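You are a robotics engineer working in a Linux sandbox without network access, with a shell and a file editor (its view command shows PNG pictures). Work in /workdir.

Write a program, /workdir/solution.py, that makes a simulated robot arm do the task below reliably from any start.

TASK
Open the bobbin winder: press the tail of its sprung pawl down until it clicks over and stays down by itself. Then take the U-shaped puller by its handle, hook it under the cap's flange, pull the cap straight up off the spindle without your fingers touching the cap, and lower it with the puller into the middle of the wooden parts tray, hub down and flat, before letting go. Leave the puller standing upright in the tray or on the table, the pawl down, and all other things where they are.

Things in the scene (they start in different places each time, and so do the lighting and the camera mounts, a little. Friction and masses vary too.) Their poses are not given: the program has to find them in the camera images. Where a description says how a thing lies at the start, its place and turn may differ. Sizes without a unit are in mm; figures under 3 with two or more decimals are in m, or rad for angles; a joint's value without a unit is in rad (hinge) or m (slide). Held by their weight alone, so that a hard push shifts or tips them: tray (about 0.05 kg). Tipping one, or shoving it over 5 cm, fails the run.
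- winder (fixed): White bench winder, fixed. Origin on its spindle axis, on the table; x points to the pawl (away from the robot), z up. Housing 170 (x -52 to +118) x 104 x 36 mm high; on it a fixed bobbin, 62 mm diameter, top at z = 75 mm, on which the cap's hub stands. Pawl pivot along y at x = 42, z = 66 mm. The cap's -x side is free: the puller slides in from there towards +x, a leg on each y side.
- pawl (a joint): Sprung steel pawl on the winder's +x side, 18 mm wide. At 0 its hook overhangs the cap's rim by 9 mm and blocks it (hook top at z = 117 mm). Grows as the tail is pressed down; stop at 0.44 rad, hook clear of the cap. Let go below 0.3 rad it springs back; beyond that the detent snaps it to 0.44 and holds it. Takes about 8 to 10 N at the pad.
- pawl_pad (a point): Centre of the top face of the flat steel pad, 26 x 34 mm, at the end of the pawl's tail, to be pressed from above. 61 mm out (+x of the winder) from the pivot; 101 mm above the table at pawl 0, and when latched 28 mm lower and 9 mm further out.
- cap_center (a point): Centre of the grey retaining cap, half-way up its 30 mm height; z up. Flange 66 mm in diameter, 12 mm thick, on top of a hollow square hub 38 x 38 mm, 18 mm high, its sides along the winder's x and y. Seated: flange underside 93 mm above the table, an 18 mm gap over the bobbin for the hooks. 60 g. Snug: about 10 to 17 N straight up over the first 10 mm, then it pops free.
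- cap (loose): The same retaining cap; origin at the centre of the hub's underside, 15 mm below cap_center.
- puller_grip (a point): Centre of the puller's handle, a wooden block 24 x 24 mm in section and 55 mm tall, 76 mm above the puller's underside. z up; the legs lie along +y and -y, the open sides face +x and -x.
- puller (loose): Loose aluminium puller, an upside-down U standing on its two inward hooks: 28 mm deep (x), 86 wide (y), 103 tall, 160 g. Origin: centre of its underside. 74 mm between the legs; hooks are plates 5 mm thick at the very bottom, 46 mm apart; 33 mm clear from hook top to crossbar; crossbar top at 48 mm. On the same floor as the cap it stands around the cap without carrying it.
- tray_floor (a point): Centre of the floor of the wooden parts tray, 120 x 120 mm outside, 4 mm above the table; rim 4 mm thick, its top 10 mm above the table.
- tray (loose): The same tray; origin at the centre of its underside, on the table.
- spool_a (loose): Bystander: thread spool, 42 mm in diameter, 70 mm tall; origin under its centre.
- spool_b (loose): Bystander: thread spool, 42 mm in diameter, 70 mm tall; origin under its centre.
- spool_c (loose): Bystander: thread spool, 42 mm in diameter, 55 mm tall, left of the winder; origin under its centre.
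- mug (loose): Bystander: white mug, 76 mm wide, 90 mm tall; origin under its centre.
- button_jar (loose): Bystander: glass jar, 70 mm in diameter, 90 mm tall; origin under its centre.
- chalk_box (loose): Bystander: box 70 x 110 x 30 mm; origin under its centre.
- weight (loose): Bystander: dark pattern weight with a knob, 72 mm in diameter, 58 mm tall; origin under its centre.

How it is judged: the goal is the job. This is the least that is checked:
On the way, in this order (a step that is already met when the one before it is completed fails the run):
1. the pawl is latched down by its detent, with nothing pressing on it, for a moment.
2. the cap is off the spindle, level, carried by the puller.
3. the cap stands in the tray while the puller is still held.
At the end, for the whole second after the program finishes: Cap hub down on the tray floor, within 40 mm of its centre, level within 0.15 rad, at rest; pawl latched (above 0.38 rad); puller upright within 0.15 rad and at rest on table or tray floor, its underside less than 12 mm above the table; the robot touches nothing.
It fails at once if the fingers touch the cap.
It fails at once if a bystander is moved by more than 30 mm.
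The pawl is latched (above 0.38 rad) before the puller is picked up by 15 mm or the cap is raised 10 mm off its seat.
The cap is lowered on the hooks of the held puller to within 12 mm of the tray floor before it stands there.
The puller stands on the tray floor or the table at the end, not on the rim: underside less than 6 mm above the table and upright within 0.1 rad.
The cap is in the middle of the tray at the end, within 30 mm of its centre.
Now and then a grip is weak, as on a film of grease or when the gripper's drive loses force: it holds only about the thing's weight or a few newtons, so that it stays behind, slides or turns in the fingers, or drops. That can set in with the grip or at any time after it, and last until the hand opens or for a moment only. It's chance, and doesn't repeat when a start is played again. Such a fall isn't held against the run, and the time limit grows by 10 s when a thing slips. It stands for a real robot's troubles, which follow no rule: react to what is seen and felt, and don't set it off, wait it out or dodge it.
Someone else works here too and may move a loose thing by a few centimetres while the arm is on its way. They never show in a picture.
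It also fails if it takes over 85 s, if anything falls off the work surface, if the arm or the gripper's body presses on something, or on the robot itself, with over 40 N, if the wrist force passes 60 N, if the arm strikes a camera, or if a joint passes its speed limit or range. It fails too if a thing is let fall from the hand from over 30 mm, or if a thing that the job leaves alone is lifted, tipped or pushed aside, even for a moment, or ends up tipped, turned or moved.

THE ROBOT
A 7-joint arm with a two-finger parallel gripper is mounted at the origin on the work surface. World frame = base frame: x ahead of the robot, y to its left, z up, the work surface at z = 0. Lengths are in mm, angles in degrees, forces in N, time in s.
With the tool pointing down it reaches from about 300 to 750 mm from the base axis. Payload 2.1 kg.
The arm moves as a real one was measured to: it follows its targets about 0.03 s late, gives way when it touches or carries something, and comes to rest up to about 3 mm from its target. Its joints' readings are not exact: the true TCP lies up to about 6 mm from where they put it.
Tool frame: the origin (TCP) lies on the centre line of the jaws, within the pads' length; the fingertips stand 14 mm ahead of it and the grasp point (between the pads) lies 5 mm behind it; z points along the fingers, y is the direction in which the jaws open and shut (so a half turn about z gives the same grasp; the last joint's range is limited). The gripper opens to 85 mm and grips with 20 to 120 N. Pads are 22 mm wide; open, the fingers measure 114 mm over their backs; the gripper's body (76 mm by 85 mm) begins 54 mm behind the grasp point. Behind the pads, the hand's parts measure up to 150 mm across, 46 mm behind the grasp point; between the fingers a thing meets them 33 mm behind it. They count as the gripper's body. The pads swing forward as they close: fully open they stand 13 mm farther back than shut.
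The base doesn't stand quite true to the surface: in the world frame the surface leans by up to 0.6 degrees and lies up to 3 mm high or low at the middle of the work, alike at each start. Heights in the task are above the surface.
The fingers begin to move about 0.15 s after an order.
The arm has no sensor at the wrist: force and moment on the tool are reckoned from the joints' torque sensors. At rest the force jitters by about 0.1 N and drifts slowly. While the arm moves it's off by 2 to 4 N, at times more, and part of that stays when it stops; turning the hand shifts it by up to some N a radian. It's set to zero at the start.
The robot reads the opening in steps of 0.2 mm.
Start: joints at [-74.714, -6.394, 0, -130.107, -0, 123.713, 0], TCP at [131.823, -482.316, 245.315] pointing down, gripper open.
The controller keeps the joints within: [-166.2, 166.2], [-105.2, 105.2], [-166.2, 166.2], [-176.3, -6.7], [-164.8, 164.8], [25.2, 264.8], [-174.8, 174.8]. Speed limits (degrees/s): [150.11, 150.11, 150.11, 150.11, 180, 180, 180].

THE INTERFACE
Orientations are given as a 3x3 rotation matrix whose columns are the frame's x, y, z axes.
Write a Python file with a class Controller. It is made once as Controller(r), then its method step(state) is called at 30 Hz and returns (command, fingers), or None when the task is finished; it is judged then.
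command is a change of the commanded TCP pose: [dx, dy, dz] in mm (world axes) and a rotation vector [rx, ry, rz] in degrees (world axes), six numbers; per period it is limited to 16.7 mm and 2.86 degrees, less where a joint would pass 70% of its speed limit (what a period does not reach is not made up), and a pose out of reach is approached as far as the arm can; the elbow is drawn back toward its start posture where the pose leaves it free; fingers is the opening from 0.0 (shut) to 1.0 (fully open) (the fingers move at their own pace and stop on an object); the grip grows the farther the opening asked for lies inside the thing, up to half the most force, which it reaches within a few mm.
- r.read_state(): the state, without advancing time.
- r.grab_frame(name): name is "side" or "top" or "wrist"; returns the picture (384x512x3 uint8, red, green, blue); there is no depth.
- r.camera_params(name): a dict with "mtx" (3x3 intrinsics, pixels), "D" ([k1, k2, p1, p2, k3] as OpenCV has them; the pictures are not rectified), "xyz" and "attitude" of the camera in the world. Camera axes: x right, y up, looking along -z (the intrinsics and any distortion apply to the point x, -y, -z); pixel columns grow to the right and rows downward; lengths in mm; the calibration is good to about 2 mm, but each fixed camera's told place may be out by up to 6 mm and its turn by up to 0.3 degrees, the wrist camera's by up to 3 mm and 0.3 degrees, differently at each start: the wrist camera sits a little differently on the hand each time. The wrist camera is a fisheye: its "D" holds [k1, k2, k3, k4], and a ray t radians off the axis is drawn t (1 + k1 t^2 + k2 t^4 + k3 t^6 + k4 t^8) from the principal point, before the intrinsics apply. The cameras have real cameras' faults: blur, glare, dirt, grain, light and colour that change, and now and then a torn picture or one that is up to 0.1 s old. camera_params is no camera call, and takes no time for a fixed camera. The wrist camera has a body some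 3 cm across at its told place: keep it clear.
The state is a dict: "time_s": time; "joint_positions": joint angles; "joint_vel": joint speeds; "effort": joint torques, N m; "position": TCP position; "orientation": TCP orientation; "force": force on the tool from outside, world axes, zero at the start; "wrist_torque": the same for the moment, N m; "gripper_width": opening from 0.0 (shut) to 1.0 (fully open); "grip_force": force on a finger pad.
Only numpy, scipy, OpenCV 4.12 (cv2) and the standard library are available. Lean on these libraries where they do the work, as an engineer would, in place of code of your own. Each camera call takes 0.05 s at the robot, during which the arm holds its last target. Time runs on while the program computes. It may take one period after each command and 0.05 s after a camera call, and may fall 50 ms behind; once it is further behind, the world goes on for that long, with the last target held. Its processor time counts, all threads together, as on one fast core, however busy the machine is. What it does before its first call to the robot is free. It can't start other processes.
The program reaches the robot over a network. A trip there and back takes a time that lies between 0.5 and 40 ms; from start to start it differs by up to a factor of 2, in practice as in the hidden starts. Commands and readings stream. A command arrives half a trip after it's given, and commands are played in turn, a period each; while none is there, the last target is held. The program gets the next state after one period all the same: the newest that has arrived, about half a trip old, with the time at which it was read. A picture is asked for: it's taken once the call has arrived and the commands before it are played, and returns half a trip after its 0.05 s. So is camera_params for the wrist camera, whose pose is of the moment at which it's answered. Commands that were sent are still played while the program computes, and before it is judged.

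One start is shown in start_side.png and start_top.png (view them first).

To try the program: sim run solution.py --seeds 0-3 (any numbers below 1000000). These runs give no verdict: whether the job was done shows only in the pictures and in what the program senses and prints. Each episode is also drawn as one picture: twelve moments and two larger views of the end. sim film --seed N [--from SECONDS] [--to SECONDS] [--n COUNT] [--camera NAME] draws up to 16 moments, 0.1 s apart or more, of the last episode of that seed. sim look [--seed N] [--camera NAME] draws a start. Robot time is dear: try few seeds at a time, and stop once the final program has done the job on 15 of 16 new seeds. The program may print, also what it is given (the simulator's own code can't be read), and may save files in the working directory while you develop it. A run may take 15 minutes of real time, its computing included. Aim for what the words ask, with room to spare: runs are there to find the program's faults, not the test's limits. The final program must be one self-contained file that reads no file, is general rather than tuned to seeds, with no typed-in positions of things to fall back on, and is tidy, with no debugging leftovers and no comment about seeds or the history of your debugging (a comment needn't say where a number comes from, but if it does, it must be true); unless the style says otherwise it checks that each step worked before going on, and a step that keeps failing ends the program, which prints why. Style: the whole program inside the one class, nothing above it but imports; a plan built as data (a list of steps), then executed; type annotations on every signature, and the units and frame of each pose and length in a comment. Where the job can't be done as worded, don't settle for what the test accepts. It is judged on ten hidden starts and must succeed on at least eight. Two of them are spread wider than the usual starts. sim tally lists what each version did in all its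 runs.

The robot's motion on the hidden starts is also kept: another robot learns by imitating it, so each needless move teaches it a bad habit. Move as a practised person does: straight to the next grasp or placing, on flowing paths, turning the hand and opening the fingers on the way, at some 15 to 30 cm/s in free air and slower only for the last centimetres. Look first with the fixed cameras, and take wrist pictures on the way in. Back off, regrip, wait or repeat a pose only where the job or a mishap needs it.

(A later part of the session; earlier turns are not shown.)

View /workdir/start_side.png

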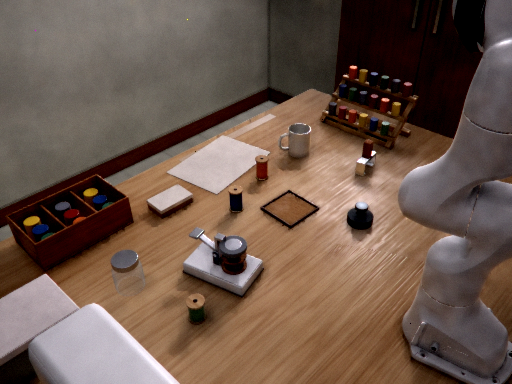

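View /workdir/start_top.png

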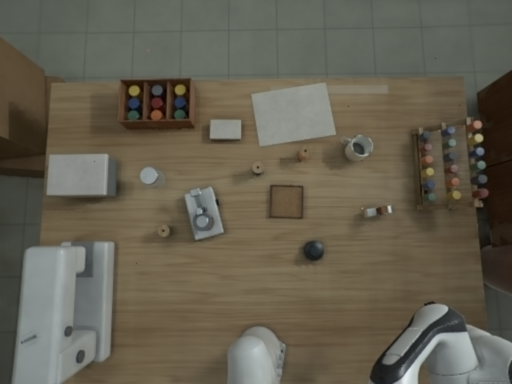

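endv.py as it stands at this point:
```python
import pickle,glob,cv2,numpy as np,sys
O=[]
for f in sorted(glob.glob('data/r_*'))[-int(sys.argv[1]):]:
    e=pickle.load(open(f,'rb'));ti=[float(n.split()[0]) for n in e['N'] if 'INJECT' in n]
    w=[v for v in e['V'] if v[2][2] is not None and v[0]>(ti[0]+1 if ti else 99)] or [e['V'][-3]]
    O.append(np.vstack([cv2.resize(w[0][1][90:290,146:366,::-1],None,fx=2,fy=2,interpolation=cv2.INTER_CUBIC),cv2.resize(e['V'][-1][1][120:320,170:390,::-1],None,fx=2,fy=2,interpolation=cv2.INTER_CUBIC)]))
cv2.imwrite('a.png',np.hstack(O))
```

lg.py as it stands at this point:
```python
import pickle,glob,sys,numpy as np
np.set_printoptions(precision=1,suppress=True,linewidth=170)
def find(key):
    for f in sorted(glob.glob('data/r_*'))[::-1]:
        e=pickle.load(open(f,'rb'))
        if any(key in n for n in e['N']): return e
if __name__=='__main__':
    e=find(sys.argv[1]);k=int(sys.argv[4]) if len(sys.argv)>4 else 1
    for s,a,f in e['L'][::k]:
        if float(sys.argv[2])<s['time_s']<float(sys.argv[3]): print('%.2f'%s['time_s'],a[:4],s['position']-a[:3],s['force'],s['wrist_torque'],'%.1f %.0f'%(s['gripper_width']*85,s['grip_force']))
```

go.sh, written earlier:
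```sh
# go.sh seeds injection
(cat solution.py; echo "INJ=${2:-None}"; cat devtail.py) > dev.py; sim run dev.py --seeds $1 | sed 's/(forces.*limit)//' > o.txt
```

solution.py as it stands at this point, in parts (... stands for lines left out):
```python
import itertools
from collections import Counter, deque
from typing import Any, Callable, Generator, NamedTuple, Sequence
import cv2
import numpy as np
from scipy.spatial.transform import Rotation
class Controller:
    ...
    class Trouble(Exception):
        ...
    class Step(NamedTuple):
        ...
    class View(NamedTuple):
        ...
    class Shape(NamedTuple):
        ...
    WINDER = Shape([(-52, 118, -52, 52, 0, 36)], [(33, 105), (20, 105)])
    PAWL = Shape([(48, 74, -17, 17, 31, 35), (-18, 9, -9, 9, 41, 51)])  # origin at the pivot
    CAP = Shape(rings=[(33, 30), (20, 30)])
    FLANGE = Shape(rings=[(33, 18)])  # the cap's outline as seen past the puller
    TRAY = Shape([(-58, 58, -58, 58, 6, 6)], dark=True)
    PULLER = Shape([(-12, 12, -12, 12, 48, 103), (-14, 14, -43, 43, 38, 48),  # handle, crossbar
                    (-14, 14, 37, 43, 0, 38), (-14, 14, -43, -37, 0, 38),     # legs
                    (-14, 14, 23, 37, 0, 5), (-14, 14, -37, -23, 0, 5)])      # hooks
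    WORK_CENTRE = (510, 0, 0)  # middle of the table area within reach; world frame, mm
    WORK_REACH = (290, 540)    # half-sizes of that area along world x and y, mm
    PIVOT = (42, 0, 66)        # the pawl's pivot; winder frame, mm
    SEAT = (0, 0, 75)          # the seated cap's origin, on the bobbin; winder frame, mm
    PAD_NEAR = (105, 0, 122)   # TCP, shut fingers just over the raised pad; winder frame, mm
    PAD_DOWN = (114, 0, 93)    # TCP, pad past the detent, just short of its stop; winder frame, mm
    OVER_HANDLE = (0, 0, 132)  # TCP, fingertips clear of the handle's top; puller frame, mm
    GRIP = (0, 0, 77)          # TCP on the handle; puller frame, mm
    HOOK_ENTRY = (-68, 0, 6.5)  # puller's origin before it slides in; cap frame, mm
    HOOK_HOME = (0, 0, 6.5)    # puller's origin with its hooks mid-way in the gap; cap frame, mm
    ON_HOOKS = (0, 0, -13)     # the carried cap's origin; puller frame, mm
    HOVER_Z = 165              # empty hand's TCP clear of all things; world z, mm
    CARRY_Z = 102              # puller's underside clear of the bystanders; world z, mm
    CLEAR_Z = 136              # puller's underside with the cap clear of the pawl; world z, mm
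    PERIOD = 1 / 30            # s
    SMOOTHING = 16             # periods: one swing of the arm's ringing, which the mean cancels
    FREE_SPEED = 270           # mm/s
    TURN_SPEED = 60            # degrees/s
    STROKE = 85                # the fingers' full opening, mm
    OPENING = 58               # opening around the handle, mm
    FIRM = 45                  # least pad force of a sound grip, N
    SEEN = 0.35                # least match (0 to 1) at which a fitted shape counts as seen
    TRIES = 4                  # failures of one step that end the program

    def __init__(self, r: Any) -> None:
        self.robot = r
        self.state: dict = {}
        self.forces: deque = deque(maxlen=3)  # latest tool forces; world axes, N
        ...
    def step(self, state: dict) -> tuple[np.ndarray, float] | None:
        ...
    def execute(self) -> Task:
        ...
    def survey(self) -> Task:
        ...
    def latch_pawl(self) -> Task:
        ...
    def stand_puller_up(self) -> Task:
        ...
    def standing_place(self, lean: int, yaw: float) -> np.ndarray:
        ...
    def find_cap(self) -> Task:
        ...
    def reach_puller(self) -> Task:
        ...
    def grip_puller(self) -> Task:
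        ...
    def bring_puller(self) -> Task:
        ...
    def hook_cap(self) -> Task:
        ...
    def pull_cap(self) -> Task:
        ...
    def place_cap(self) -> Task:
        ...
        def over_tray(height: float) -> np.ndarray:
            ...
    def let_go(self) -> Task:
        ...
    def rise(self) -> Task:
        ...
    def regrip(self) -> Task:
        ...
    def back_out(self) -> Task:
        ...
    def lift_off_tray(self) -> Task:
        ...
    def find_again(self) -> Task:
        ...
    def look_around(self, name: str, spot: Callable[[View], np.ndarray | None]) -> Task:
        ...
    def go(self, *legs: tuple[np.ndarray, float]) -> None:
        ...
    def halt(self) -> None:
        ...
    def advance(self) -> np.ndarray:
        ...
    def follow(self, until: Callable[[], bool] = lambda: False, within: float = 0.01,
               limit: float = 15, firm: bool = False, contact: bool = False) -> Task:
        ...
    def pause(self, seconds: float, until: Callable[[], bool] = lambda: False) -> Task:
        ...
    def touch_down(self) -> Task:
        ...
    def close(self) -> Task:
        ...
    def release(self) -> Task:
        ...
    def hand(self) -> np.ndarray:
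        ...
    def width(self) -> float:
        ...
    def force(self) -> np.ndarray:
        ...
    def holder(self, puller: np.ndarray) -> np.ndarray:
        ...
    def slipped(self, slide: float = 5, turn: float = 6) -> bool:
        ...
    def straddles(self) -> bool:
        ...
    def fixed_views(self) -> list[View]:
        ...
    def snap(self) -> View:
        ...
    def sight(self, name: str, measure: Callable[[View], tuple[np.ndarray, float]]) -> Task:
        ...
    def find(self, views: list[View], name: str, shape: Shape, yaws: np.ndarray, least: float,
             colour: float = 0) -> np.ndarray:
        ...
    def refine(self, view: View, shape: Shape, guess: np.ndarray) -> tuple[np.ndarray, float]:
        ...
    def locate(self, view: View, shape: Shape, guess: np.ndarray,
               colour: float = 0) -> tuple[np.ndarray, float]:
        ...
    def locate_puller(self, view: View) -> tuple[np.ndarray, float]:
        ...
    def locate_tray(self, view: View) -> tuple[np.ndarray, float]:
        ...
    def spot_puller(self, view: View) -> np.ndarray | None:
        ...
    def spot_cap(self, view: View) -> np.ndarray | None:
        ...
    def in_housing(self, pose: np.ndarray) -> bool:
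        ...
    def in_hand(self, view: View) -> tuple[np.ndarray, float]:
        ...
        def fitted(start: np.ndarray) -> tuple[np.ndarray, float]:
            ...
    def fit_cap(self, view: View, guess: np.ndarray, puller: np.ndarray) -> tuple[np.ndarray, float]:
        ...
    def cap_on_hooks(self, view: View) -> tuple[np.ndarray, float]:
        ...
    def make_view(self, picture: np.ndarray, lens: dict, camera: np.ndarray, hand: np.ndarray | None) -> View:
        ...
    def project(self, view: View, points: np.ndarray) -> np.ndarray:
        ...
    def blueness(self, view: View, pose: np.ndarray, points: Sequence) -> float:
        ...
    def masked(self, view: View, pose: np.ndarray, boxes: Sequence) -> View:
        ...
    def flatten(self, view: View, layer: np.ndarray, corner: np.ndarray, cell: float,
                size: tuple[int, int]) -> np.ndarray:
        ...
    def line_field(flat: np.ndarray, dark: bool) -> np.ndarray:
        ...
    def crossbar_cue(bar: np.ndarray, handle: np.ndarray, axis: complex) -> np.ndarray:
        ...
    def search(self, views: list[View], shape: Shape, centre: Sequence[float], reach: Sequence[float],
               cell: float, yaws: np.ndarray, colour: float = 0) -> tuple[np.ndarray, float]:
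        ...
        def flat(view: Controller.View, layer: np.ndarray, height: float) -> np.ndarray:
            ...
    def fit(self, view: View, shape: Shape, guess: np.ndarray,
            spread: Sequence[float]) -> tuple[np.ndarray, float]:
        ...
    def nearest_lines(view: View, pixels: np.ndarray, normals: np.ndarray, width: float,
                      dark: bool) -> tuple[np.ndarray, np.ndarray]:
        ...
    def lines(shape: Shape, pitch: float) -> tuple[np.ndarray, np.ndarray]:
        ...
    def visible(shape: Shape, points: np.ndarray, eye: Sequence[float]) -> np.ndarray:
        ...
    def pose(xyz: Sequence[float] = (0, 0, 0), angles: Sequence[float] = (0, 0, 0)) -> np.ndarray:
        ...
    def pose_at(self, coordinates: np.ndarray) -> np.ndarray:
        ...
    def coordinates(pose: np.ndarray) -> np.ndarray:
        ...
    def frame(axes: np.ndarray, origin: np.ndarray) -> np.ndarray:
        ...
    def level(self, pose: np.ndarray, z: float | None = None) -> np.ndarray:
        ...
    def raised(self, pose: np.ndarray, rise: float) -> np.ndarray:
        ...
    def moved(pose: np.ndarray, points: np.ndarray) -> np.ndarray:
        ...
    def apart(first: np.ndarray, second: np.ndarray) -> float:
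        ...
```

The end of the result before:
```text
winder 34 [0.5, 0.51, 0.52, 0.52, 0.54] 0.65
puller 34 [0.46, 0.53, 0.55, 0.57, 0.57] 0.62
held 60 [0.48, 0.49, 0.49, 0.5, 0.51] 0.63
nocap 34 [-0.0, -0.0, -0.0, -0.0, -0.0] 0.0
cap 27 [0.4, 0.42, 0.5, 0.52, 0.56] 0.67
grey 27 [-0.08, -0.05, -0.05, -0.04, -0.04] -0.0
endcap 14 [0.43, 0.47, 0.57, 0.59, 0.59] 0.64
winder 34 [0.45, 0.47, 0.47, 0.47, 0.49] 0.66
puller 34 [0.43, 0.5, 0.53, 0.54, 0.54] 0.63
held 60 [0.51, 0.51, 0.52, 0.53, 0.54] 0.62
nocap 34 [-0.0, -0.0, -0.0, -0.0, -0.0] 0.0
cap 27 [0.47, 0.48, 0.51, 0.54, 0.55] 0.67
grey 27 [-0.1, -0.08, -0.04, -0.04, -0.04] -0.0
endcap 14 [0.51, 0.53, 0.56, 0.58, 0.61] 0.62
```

```bash
cd /workdir; sed -i 's/SEEN = 0.35 /SEEN = 0.3  /' solution.py; F='winder|hooks|STEP|drawn|printed| run$'
sh go.sh 27-28 "('place the cap',32,25,8)"; grep -vE "$F|held" o.txt | cut -c1-200;  python3 endv.py 2; cp a.png b.png
sh go.sh 30 "('bring the puller',30,24.5,3)"; grep -vE "$F" o.txt | cut -c1-200
sh go.sh 31 "('hook the cap',55,25,8)"; grep -vE "$F" o.txt | cut -c1-200
```

View /workdir/b.png

```text
seed 27: ran (30.92 s, 1.03 s of it while the program computed)
  peaks : {'wrist_N': 8.75, 'joint_speed': 0.31}; upsets: ['puller was moved 32 mm at 7.1 s']
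    # 8.11 puller [ 587.9 -325.5   -0.5   35.3    0.     0. ] 0.63
    # 8.83 puller [ 588.5 -325.5   -2.1   36.3    0.     0. ] 0.66
    10.4 s, bring the puller: the grip has gone weak
    # 11.14 touch [ 163.3 -231.2   -1.7   28.8    0.1   -0.1] [-3.7  5.1  0.4]
    # 11.38 puller [ 588.1 -323.5   -1.1   36.8    0.     0. ] 0.64
    # 18.52 INJECT [454.5 -33.7 198.4  11.5   0.2   0.2]
    19.0 s, place the cap: the puller slid out of the fingers
    # 20.09 spot puller [ 384.2 -123.8    0.5   26.7    0.     0. ]
    # 20.99 spot cap [ 402.8 -115.3    0.2   26.7    0.     0. ]
    # 21.54 puller [ 383.1 -122.9    0.4   25.6    0.     0. ] 0.66
    # 22.13 puller [ 382.8 -122.9   -0.2   26.8    0.     0. ] 0.72
    # 26.82 tray [ 406.5 -116.9   -2.3    5.3    0.     0. ] 0.68
    # 28.23 touch [ 1.7 -0.6  6.1 21.5 -0.1 -0.1] [-4.5  7.1  8.9]
    # 29.36 puller [ 408.3 -117.2    2.4   26.2    0.     0. ] 0.64
    # 29.36 cap [ 404.8 -118.4    2.4   26.2    0.     0. ] 0.73
    Done: the pawl is latched, and the cap and the puller stand in the tray.
seed 28: ran (36.32 s, 3.34 s of it while the program computed)
  peaks : {'wrist_N': 15.59, 'joint_speed': 0.77}
    # 8.12 puller [ 521.5 -325.3   -1.9   11.7    0.     0. ] 0.73
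    # 8.71 puller [ 521.6 -325.8   -3.5   11.     0.     0. ] 0.74
    # 17.21 INJECT [498.7  61.4 199.2 -18.6  -0.4   0.1]
    17.7 s, place the cap: the puller slid out of the fingers
    # 19.04 spot puller [549.2  -6.7  13.    7.7  87.4  20.6]
    22.1 s, stand the puller up: something is in the way
    # 23.32 spot puller [545.7 -11.2  14.2  51.2  83.7  63.5]
    26.2 s, stand the puller up: something is in the way
    # 27.55 spot puller [546.7  -6.6  16.6 -56.9  86.5 -41.4]
    30.5 s, stand the puller up: something is in the way
    # 31.93 spot puller [546.6  -6.1  16.2 -75.6  84.7 -59.7]
    34.8 s, stand the puller up: something is in the way
    Giving up: 'stand the puller up' failed 4 times.
seed 30: ran (54.63 s, 3.32 s of it while the program computed)
  peaks : {'wrist_N': 31.3, 'joint_speed': 0.81}
    # 7.34 puller [ 507.3 -170.6   -1.9   -7.3    0.     0. ] 0.59
    # 7.93 puller [ 508.7 -170.9   -4.1   -8.     0.     0. ] 0.62
    # 9.22 held puller [ -0.4   0.2 -78.4  -0.6  -0.2   0. ] 0.67
    # 9.57 held puller [ -0.    0.1 -78.3  -0.8  -0.4   0. ] 0.63
    # 10.29 INJECT [ 498.7 -138.1  174.6   -6.2    0.3    0.1]
    10.6 s, bring the puller: the puller slid out of the fingers
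    # 12.03 spot puller [447.3 -75.4  11.6  -7.9  88.  179.5]
    15.7 s, stand the puller up: the fingers did not close on the handle
    # 17.75 spot puller [ 446.3  -73.6   12.6   -3.9   87.6 -176.4]
    # 22.13 standing [432.1 -71.7  77.5  -7.5  50.    0. ]
    24.6 s, stand the puller up: something is in the way
    # 26.6 spot puller [374.9 -64.   -4.4  -7.9   0.    0. ]
    # 27.44 puller [375.2 -64.   -4.9  -7.6   0.    0. ] 0.67
    # 27.99 puller [376.1 -64.3  -5.4  -6.8   0.    0. ] 0.69
    # 29.28 held puller [  0.4   0.3 -74.8  -0.2  -0.2   0. ] 0.58
    # 29.63 held puller [  1.    0.2 -74.   -0.3  -0.8   0. ] 0.58
    # 31.23 held puller [  0.3   0.9 -73.6  -0.    0.2  -0. ] 0.54
    # 32.77 held puller [  0.2   0.6 -75.3   0.2   0.6  -0. ] 0.5
    # 36.48 tray [ 543.7 -314.1   -0.2   -9.     0.     0. ] 0.8
    # 37.49 touch [-18.3  15.9  11.3  11.2  -0.9  -1.1] [-0.8 -1.5  2.5]
    # 38.66 puller [ 526.6 -296.2    8.8    1.4    0.     0. ] 0.55
    # 38.66 cap [ 521.2 -295.4    8.8    1.4    0.     0. ] 0.71
    38.7 s, let go: the cap is not in the middle of the tray
    # 39.57 spot puller [ 527.6 -291.9   -3.4    0.2    0.     0. ]
    # 40.48 spot cap [ 522.2 -295.8   -3.4    0.2    0.     0. ]
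    # 40.79 puller [ 528.4 -294.4   -3.     1.5    0.     0. ] 0.56
    # 41.32 puller [ 529.5 -294.5   -3.7    2.2    0.     0. ] 0.55
    # 42.63 held puller [  4.    0.4 -76.3  -0.7   0.8   0. ] 0.47
    # 43.33 held puller [  3.2   0.3 -75.1  -1.1   1.9  -0. ] 0.48
    # 46.29 touch [-26.6  16.    1.6   9.1  -0.1   0.2] [-0.8 -2.   3.1]
    # 46.52 puller [ 522.5 -295.6   -4.3    0.5    0.     0. ] 0.44
    # 47.48 held puller [ -2.1   1.4 -75.1  -0.2   0.9   0. ] 0.51
    # 48.07 held puller [ -2.9   0.5 -73.4  -0.5   0.8  -0. ] 0.59
    # 50.67 tray [ 543.6 -314.4   -2.1   -9.     0.     0. ] 0.79
    # 51.92 touch [-14.3  11.1   2.9   8.   -0.5  -0.8] [-0.1 -1.1  3.9]
    # 53.05 puller [ 531.7 -301.9   -0.7   -0.7    0.     0. ] 0.59
    # 53.05 cap [ 537.4 -301.2   -0.7   -0.7    0.     0. ] 0.65
    Done: the pawl is latched, and the cap and the puller stand in the tray.
seed 31: ran (36.81 s, 6.46 s of it while the program computed)
  peaks : {'wrist_N': 18.13, 'joint_speed': 0.76}; upsets: ['puller was moved 18 mm at 5.9 s']
    # 6.69 puller [ 591.1 -197.4   -1.1   15.8    0.     0. ] 0.53
    # 7.32 puller [ 592.2 -197.9   -2.2   13.8    0.     0. ] 0.55
    # 8.64 held puller [  0.2   2.8 -77.2  -0.1  -0.2  -0. ] 0.5
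    8.9 s, bring the puller: the grip has gone weak
    # 9.54 touch [ 36.2 204.6  -1.1  28.6  -0.   -0.1] [-4.   0.5  1.8]
    # 9.81 puller [ 591.4 -195.6   -0.4   13.3    0.     0. ] 0.45
    # 10.7 held puller [ -0.    2.8 -78.3  -0.1  -0.1   0. ] 0.49
    # 11.09 held puller [  0.1   2.9 -77.7  -0.   -0.3  -0. ] 0.5
    # 13.18 held puller [ -0.3   2.8 -77.6  -0.1  -0.2   0. ] 0.53
    # 14.34 INJECT [476.4  64.4 158.5 -16.3   0.1   0. ]
    # 14.71 held puller [ -3.2   2.3 -86.4  -0.   -0.4  -0. ] 0.54
    16.0 s, pull the cap: the puller slid in the fingers
    # 16.83 touch [-127.9  428.2   84.2   -1.4    0.2   -0.1] [-4.7 -0.5  5.5]
    # 17.1 puller [493.9  62.3  76.5 -15.4   0.    0. ] 0.35
    18.2 s, grip the puller: the fingers did not close on the handle
    # 19.77 spot puller False
    # 21.57 spot puller [ 639.7   16.4   42.8 -108.5   -0.1   89.6]
    24.5 s, stand the puller up: something is in the way
    # 26.14 spot puller False
    # 27.97 spot puller False
    28.0 s, stand the puller up: the puller cannot be found in a pose in which it can be taken
    # 29.43 spot puller False
    # 31.25 spot puller False
    31.2 s, stand the puller up: the puller cannot be found in a pose in which it can be taken
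    # 32.7 spot puller False
    # 34.52 spot puller False
    34.5 s, stand the puller up: the puller cannot be found in a pose in which it can be taken
    Giving up: 'stand the puller up' failed 4 times.
```

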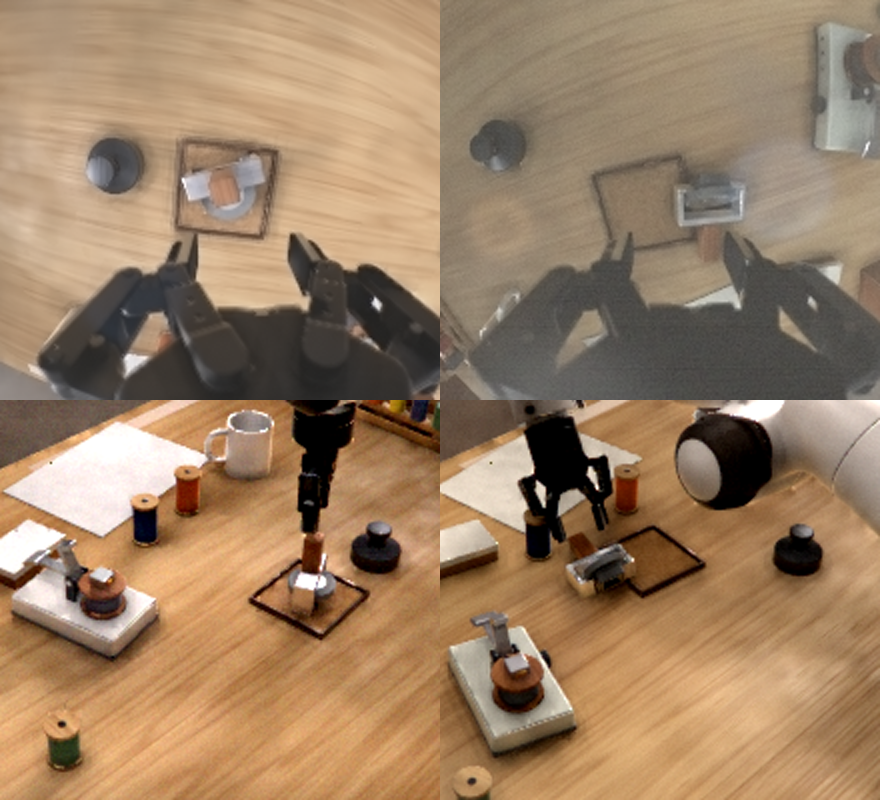

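```bash
cd /workdir; cat > t11.py <<'E'
from lg import *
from scipy.spatial.transform import Rotation as R
e=find("447.3 -75.4")
for s,a,f in e['L'][::12]:
    if 12<s['time_s']<38: print('%.1f'%s['time_s'],a,s['position']-a[:3],R.from_matrix(s['orientation']*[1,-1,-1]).as_euler('ZYX',degrees=True)-a[3:],s['joint_positions'].round(),s['force'].round())
E
python3 t11.py
```

```text
13.2 [444.1 -60.4 177.   -3.4   0.    0. ] [9.2 1.  0.6] [0.5 0.4 0.1] [  -9.   -7.    1. -142.    0.  134.   -5.] [-1. -2. -2.]
13.6 [382.9 -64.2 159.8  -6.6  -2.6   0. ] [7.9 0.4 6.1] [0.5 1.3 0. ] [ -10.  -18.    0. -155.    0.  139.   -3.] [-1. -2.  0.]
13.9 [368.  -65.1 115.2  -7.4 -17.    0. ] [-0.2 -0.6 11.4] [ 0.1  2.9 -0.2] [ -10.  -21.   -1. -172.    1.  165.   -4.] [-2. -2.  1.]
14.3 [368.  -65.1  64.9  -7.4 -33.8   0. ] [ 6.7  7.5 36.8] [-0.1 10.1  1.5] [  14.  -13.  -16. -176.   28.  188.  -24.] [-1. -2. -1.]
14.8 [368.  -65.1  33.7  -7.4 -40.    0. ] [13.1  8.5 64. ] [-0.5 11.9  2.4] [  55.  -15.  -57. -176.   36.  201.  -33.] [-1. -0.  1.]
15.2 [368.  -65.1  19.4  -7.4 -40.    0. ] [11.4  5.8 55.1] [-1.1  7.6  2.5] [  94.  -28.  -99. -176.   34.  221.  -40.] [-1. -1. -0.]
15.6 [368.  -65.1  17.7  -7.4 -40.    0. ] [ 9.7  2.7 39.8] [-0.9  5.7  1.9] [ 103.  -35. -112. -176.   29.  231.  -42.] [-2. -2. -2.]
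15.9 [368.  -65.1  17.7  -7.4 -40.    0. ] [ 9.   3.8 39.4] [-0.9  5.8  2.1] [ 103.  -35. -112. -176.   29.  231.  -42.] [-2. -2. -2.]
16.4 [368.  -65.1  29.   -7.4 -36.9   0. ] [ 3.5  4.2 20.1] [-1.2  2.8  2. ] [ 105.  -38. -115. -176.   28.  234.  -43.] [-3. -1. -3.]
16.8 [368.  -65.1  80.2  -7.4 -23.    0. ] [ 5.4  1.  -3.7] [-0.4 -3.4  0.2] [  83.  -17.  -82. -174.   46.  207.  -42.] [-2. -1. -1.]
17.1 [369.3 -64.5 138.8  -7.5  -7.1   0. ] [  4.7 -21.6 -43.4] [ -0.1 -15.8  -2.5] [  68.  -12.  -63. -163.   89.  197.  -81.] [-1. -1. -1.]
17.6 [376.1 -61.7 164.9  -8.2  -0.    0. ] [  1.8 -16.7 -30.1] [ -0.3 -11.4  -1.2] [  92.  -35.  -85. -142.  120.  226. -122.] [-0. -1.  1.]
18.7 [372.9 -62.1 160.1  -7.9  -1.7  -0. ] [  2.4  -9.3 -15.6] [-0.1 -5.6 -1.5] [  96.  -39.  -87. -138.  123.  233. -125.] [-1. -1.  1.]
19.1 [367.1 -63.2 121.7  -7.5 -14.8  -0. ] [ 2.2 -5.3 -0.6] [-0.3 -0.8  0.2] [  86.  -33.  -80. -150.  114.  219. -114.] [-1. -2.  0.]
19.5 [367.1 -63.2  70.5  -7.5 -32.2  -0. ] [  2.8 -10.4  25.8] [-0.   6.8 -1.4] [  73.  -20.  -68. -169.   72.  205.  -66.] [-1. -0.  1.]
19.9 [367.1 -63.2  36.6  -7.5 -40.   -0. ] [ 0.6 -5.6 23.3] [-0.6  5.7  0.1] [  99.  -43. -107. -176.   36.  237.  -52.] [-2. -1. -2.]
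20.3 [367.1 -63.2  20.8  -7.5 -40.   -0. ] [ 0.6 -2.9 11.9] [-0.3  2.5  0.1] [ 107.  -53. -122. -174.   23.  248.  -52.] [-1. -1. -1.]
20.7 [367.1 -63.2  18.3  -7.5 -40.   -0. ] [ 0.4 -2.9  7. ] [-0.3  1.7  0.1] [ 108.  -56. -125. -173.   20.  251.  -53.] [-1. -1. -1.]
21.1 [367.1 -63.2  22.6  -7.5 -40.   -0. ] [ 0.8 -2.9  3. ] [-0.1  1.5 -0. ] [ 108.  -56. -125. -173.   20.  251.  -53.] [-1. -1. -3.]
21.5 [367.1 -63.2  56.1  -7.5 -35.8  -0. ] [ 0.3 -0.5 -5.4] [-0.1 -1.1 -0.1] [ 103.  -50. -115. -175.   29.  245.  -53.] [-2. -1. -5.]
21.9 [367.1 -63.2 106.8  -7.5 -20.   -0. ] [ -1.1  -3.1 -14.2] [ 0.6 -5.4 -1.4] [  84.  -31.  -78. -169.   74.  216.  -72.] [-1. -2. -4.]
22.3 [370.5 -63.6 155.5  -7.5  -1.5  -0. ] [ -3.6  -2.7 -19.8] [ 0.2 -8.6 -1.2] [  93.  -41.  -83. -144.  116.  232. -118.] [-3. -1. -1.]
22.7 [394.4 -66.8 185.3  -7.5  21.    0. ] [ -8.8   2.3 -12.7] [ 0.2 -8.2 -1.8] [ 115.  -54.  -97. -115.  130.  260. -133.] [-2. -1. -2.]
23.1 [423.2 -70.5 202.7  -7.5  43.1   0. ] [-22.6   5.1 -18.9] [  0.1 -15.3  -2.1] [ 142.  -43. -136.  -93.  155.  265. -159.] [-1. -0.  2.]
23.5 [432.1 -71.7 172.3  -7.5  50.    0. ] [-63.6   7.9 -43. ] [ -0.5 -11.2  -1.7] [ 155.  -47. -156.  -91.  165.  265. -167.] [-2. -2. -2.]
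23.9 [432.1 -71.7 120.8  -7.5  50.    0. ] [-64.8   8.6 -37.8] [-1.  -7.9 -1.8] [ 158.  -55. -159.  -87.  165.  264. -168.] [-1. -2. -1.]
24.3 [432.7 -71.5 124.6  -7.5  50.    0. ] [-65.2   7.2 -44.5] [-0.8 -7.3 -1.6] [ 158.  -56. -159.  -86.  165.  265. -168.] [-2. -1.  3.]
24.7 [433.  -71.4 129.   -7.5  50.    0. ] [-65.8   7.4 -45.1] [-0.9 -7.6 -1.9] [ 158.  -55. -159.  -86.  165.  265. -168.] [-1. -2. -1.]
25.1 [433.  -71.4 133.1  -7.5  44.4   0. ] [-60.7   7.2 -39.2] [-0.9 -3.3 -1.5] [ 157.  -54. -158.  -86.  165.  265. -168.] [-1. -2. -1.]
25.5 [433.  -71.4 148.5  -7.5  23.    0. ] [-23.3   2.6 -19.6] [-0.1  2.8  0.4] [ 153.  -43. -155.  -91.  165.  256. -169.] [-1. -1.  0.]
25.9 [418.1 -69.8 162.5  -7.7   3.5   0. ] [ -5.2   0.6 -10.4] [0.7 3.1 1.6] [ 136.  -27. -138. -110.  161.  237. -165.] [-1. -1. -1.]
26.3 [373.2 -64.9 165.   -8.3   0.    0. ] [-8.6  2.3 -4.8] [0.6 0.2 1.2] [ 111.  -17. -114. -127.  161.  228. -163.] [-1. -1. -0.]
27.5 [369.  -64.1 163.3  -8.3   0.    0. ] [-9.3  1.3 -1.4] [ 0.4 -0.2  0.5] [ 102.  -23. -100. -129.  151.  230. -152.] [-2. -1.  0.]
27.9 [375.  -64.  138.5  -7.7   0.    0. ] [-4.4  0.6  6.5] [ 0.2 -0.2  0.5] [ 104.  -33.  -98. -130.  138.  233. -141.] [-3. -2.  1.]
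28.4 [375.5 -64.1  96.4  -7.3   0.    0. ] [-2.9  0.6  6.3] [0.1 0.2 0.3] [ 108.  -40. -102. -132.  128.  233. -131.] [-2. -1.  1.]
28.8 [376.1 -64.3  72.9  -6.8   0.    0. ] [-0.6  0.4  0.8] [ 0.1 -0.1  0.1] [ 111.  -45. -104. -133.  120.  232. -126.] [-2. -3. -0.]
29.2 [376.1 -64.3  72.1  -6.8   0.    0. ] [ 0.1  0.2 -0.6] [ 0.1 -0.  -0.2] [ 110.  -48. -103. -133.  117.  234. -124.] [-3. -1.  7.]
29.6 [376.2 -64.2  92.8  -6.8   0.    0. ] [ -0.3  -0.4 -10.3] [ 0.  -0.1 -0.3] [ 109.  -49. -101. -133.  117.  237. -123.] [-3. -2. -3.]
30.1 [378.6 -57.  154.2  -6.2   0.2   0. ] [-0.7 -5.9 -9.2] [-0.5 -0.2 -0. ] [ 103.  -49.  -91. -131.  123.  244. -127.] [-2. -2. -2.]
30.5 [398.5  14.6 176.4  -0.7   0.2   0. ] [ -5.1 -15.4  -0.7] [-0.9 -0.2  0.3] [ 112.  -49.  -88. -127.  126.  248. -126.] [-2. -2. -2.]
30.9 [416.8  90.5 168.9   3.6   0.4   0. ] [-2.2 -7.6  1.4] [-0.3  0.   0.1] [ 129.  -51.  -93. -120.  125.  249. -122.] [-2. -2. -3.]
31.3 [422.9 127.9 155.1   3.7   0.6   0. ] [-1.1 -1.9  0.2] [-0.   0.3 -0.2] [ 139.  -54.  -97. -116.  122.  250. -117.] [-0. -1. -2.]
31.7 [437.7 133.7 152.6   3.6  -0.1   0. ] [-3.8  0.3 -0.5] [-0.1  0.1 -0.1] [ 141.  -55.  -97. -114.  120.  251. -116.] [-1. -1. -2.]
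32.1 [463.5 135.3 152.6   3.5  -0.2   0. ] [-4.1  0.  -0.6] [-0.1  0.  -0. ] [ 143.  -58.  -98. -108.  119.  254. -118.] [-2. -1. -3.]
32.5 [485.6 136.6 152.6   3.5  -0.2   0. ] [-2.  -0.4 -0.5] [-0.1  0.1  0. ] [ 146.  -61. -100. -102.  117.  256. -122.] [-3. -2. -2.]
33.0 [490.3 136.9 154.4   3.5  -0.2   0. ] [ 0.5 -0.2 -1.6] [-0.   0.1 -0. ] [ 147.  -61. -100.  -99.  117.  257. -123.] [-2. -2. -2.]
33.4 [490.1 137.1 166.6   3.5  -0.4   0. ] [ 1.4  0.4 -4.4] [ 0.   0.1 -0.2] [ 147.  -61.  -99.  -99.  117.  257. -123.] [-1. -2. -8.]
33.8 [489.9 137.2 188.    3.4  -0.6   0. ] [ 1.1  0.1 -7.3] [ 0.   0.1 -0.2] [ 147.  -60.  -98.  -98.  119.  259. -123.] [-1. -1. -4.]
34.2 [493.6 103.1 208.1   3.4  -0.6   0. ] [ 0.4 11.9 -1.5] [-0.1 -0.1 -0.2] [ 144.  -58.  -96.  -97.  121.  261. -126.] [-2.  0. -3.]
34.6 [503.9   9.  204.5   3.4  -0.4   0. ] [-2.  13.  -0.2] [-0.2  0.2  0. ] [ 132.  -59.  -95.  -99.  120.  261. -136.] [-1. -2. -2.]
35.0 [514.7 -90.2 199.2   3.4  -0.3   0. ] [-2.4 14.9  0.5] [-0.  -0.1  0.1] [ 124.  -61.  -97.  -94.  119.  262. -149.] [-2. -1. -2.]
35.5 [ 525.5 -189.5  193.9    3.4   -0.2    0. ] [-2.2 14.6  0.3] [ 0.  -0.2 -0.2] [ 121.  -62. -101.  -83.  119.  263. -164.] [-1. -1. -2.]
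35.9 [ 535.8 -283.5  186.1    3.4   -0.     0. ] [-14.2  26.6  -5.7] [-1.  -0.6 -0.5] [ 119.  -67. -103.  -73.  116.  265. -175.] [-1. -0. -3.]
36.2 [ 539.5 -317.3  150.2    3.4    0.     0. ] [-24.3  33.1  -1.1] [-1.1 -1.3 -1.3] [ 115.  -72. -100.  -74.  109.  265. -175.] [-0. -1. -2.]
36.8 [ 539.7 -317.   118.2    3.4   -0.     0. ] [-19.6  25.5  -1.9] [-1.1 -1.3 -1.5] [ 116.  -77.  -99.  -73.  103.  265. -175.] [-2. -2. -1.]
37.2 [ 541.2 -315.2   98.     3.1   -0.3    0. ] [-17.4  21.7  -2.1] [-1.2 -1.1 -1.3] [ 117.  -80.  -98.  -72.  100.  265. -175.] [-2. -2. -1.]
37.6 [ 541.7 -314.6   86.3    3.    -0.4    0. ] [-16.8  20.1  -3.1] [-1.4 -0.9 -1.1] [ 117.  -82.  -97.  -71.   98.  265. -175.] [-1. -2.  4.]
38.0 [ 539.4 -311.4   96.8    2.8   -0.4    0. ] [-14.9  17.7 -11.2] [-1.2 -0.8 -1.1] [ 117.  -82.  -97.  -71.   99.  265. -175.] [-1. -2. -1.]
```

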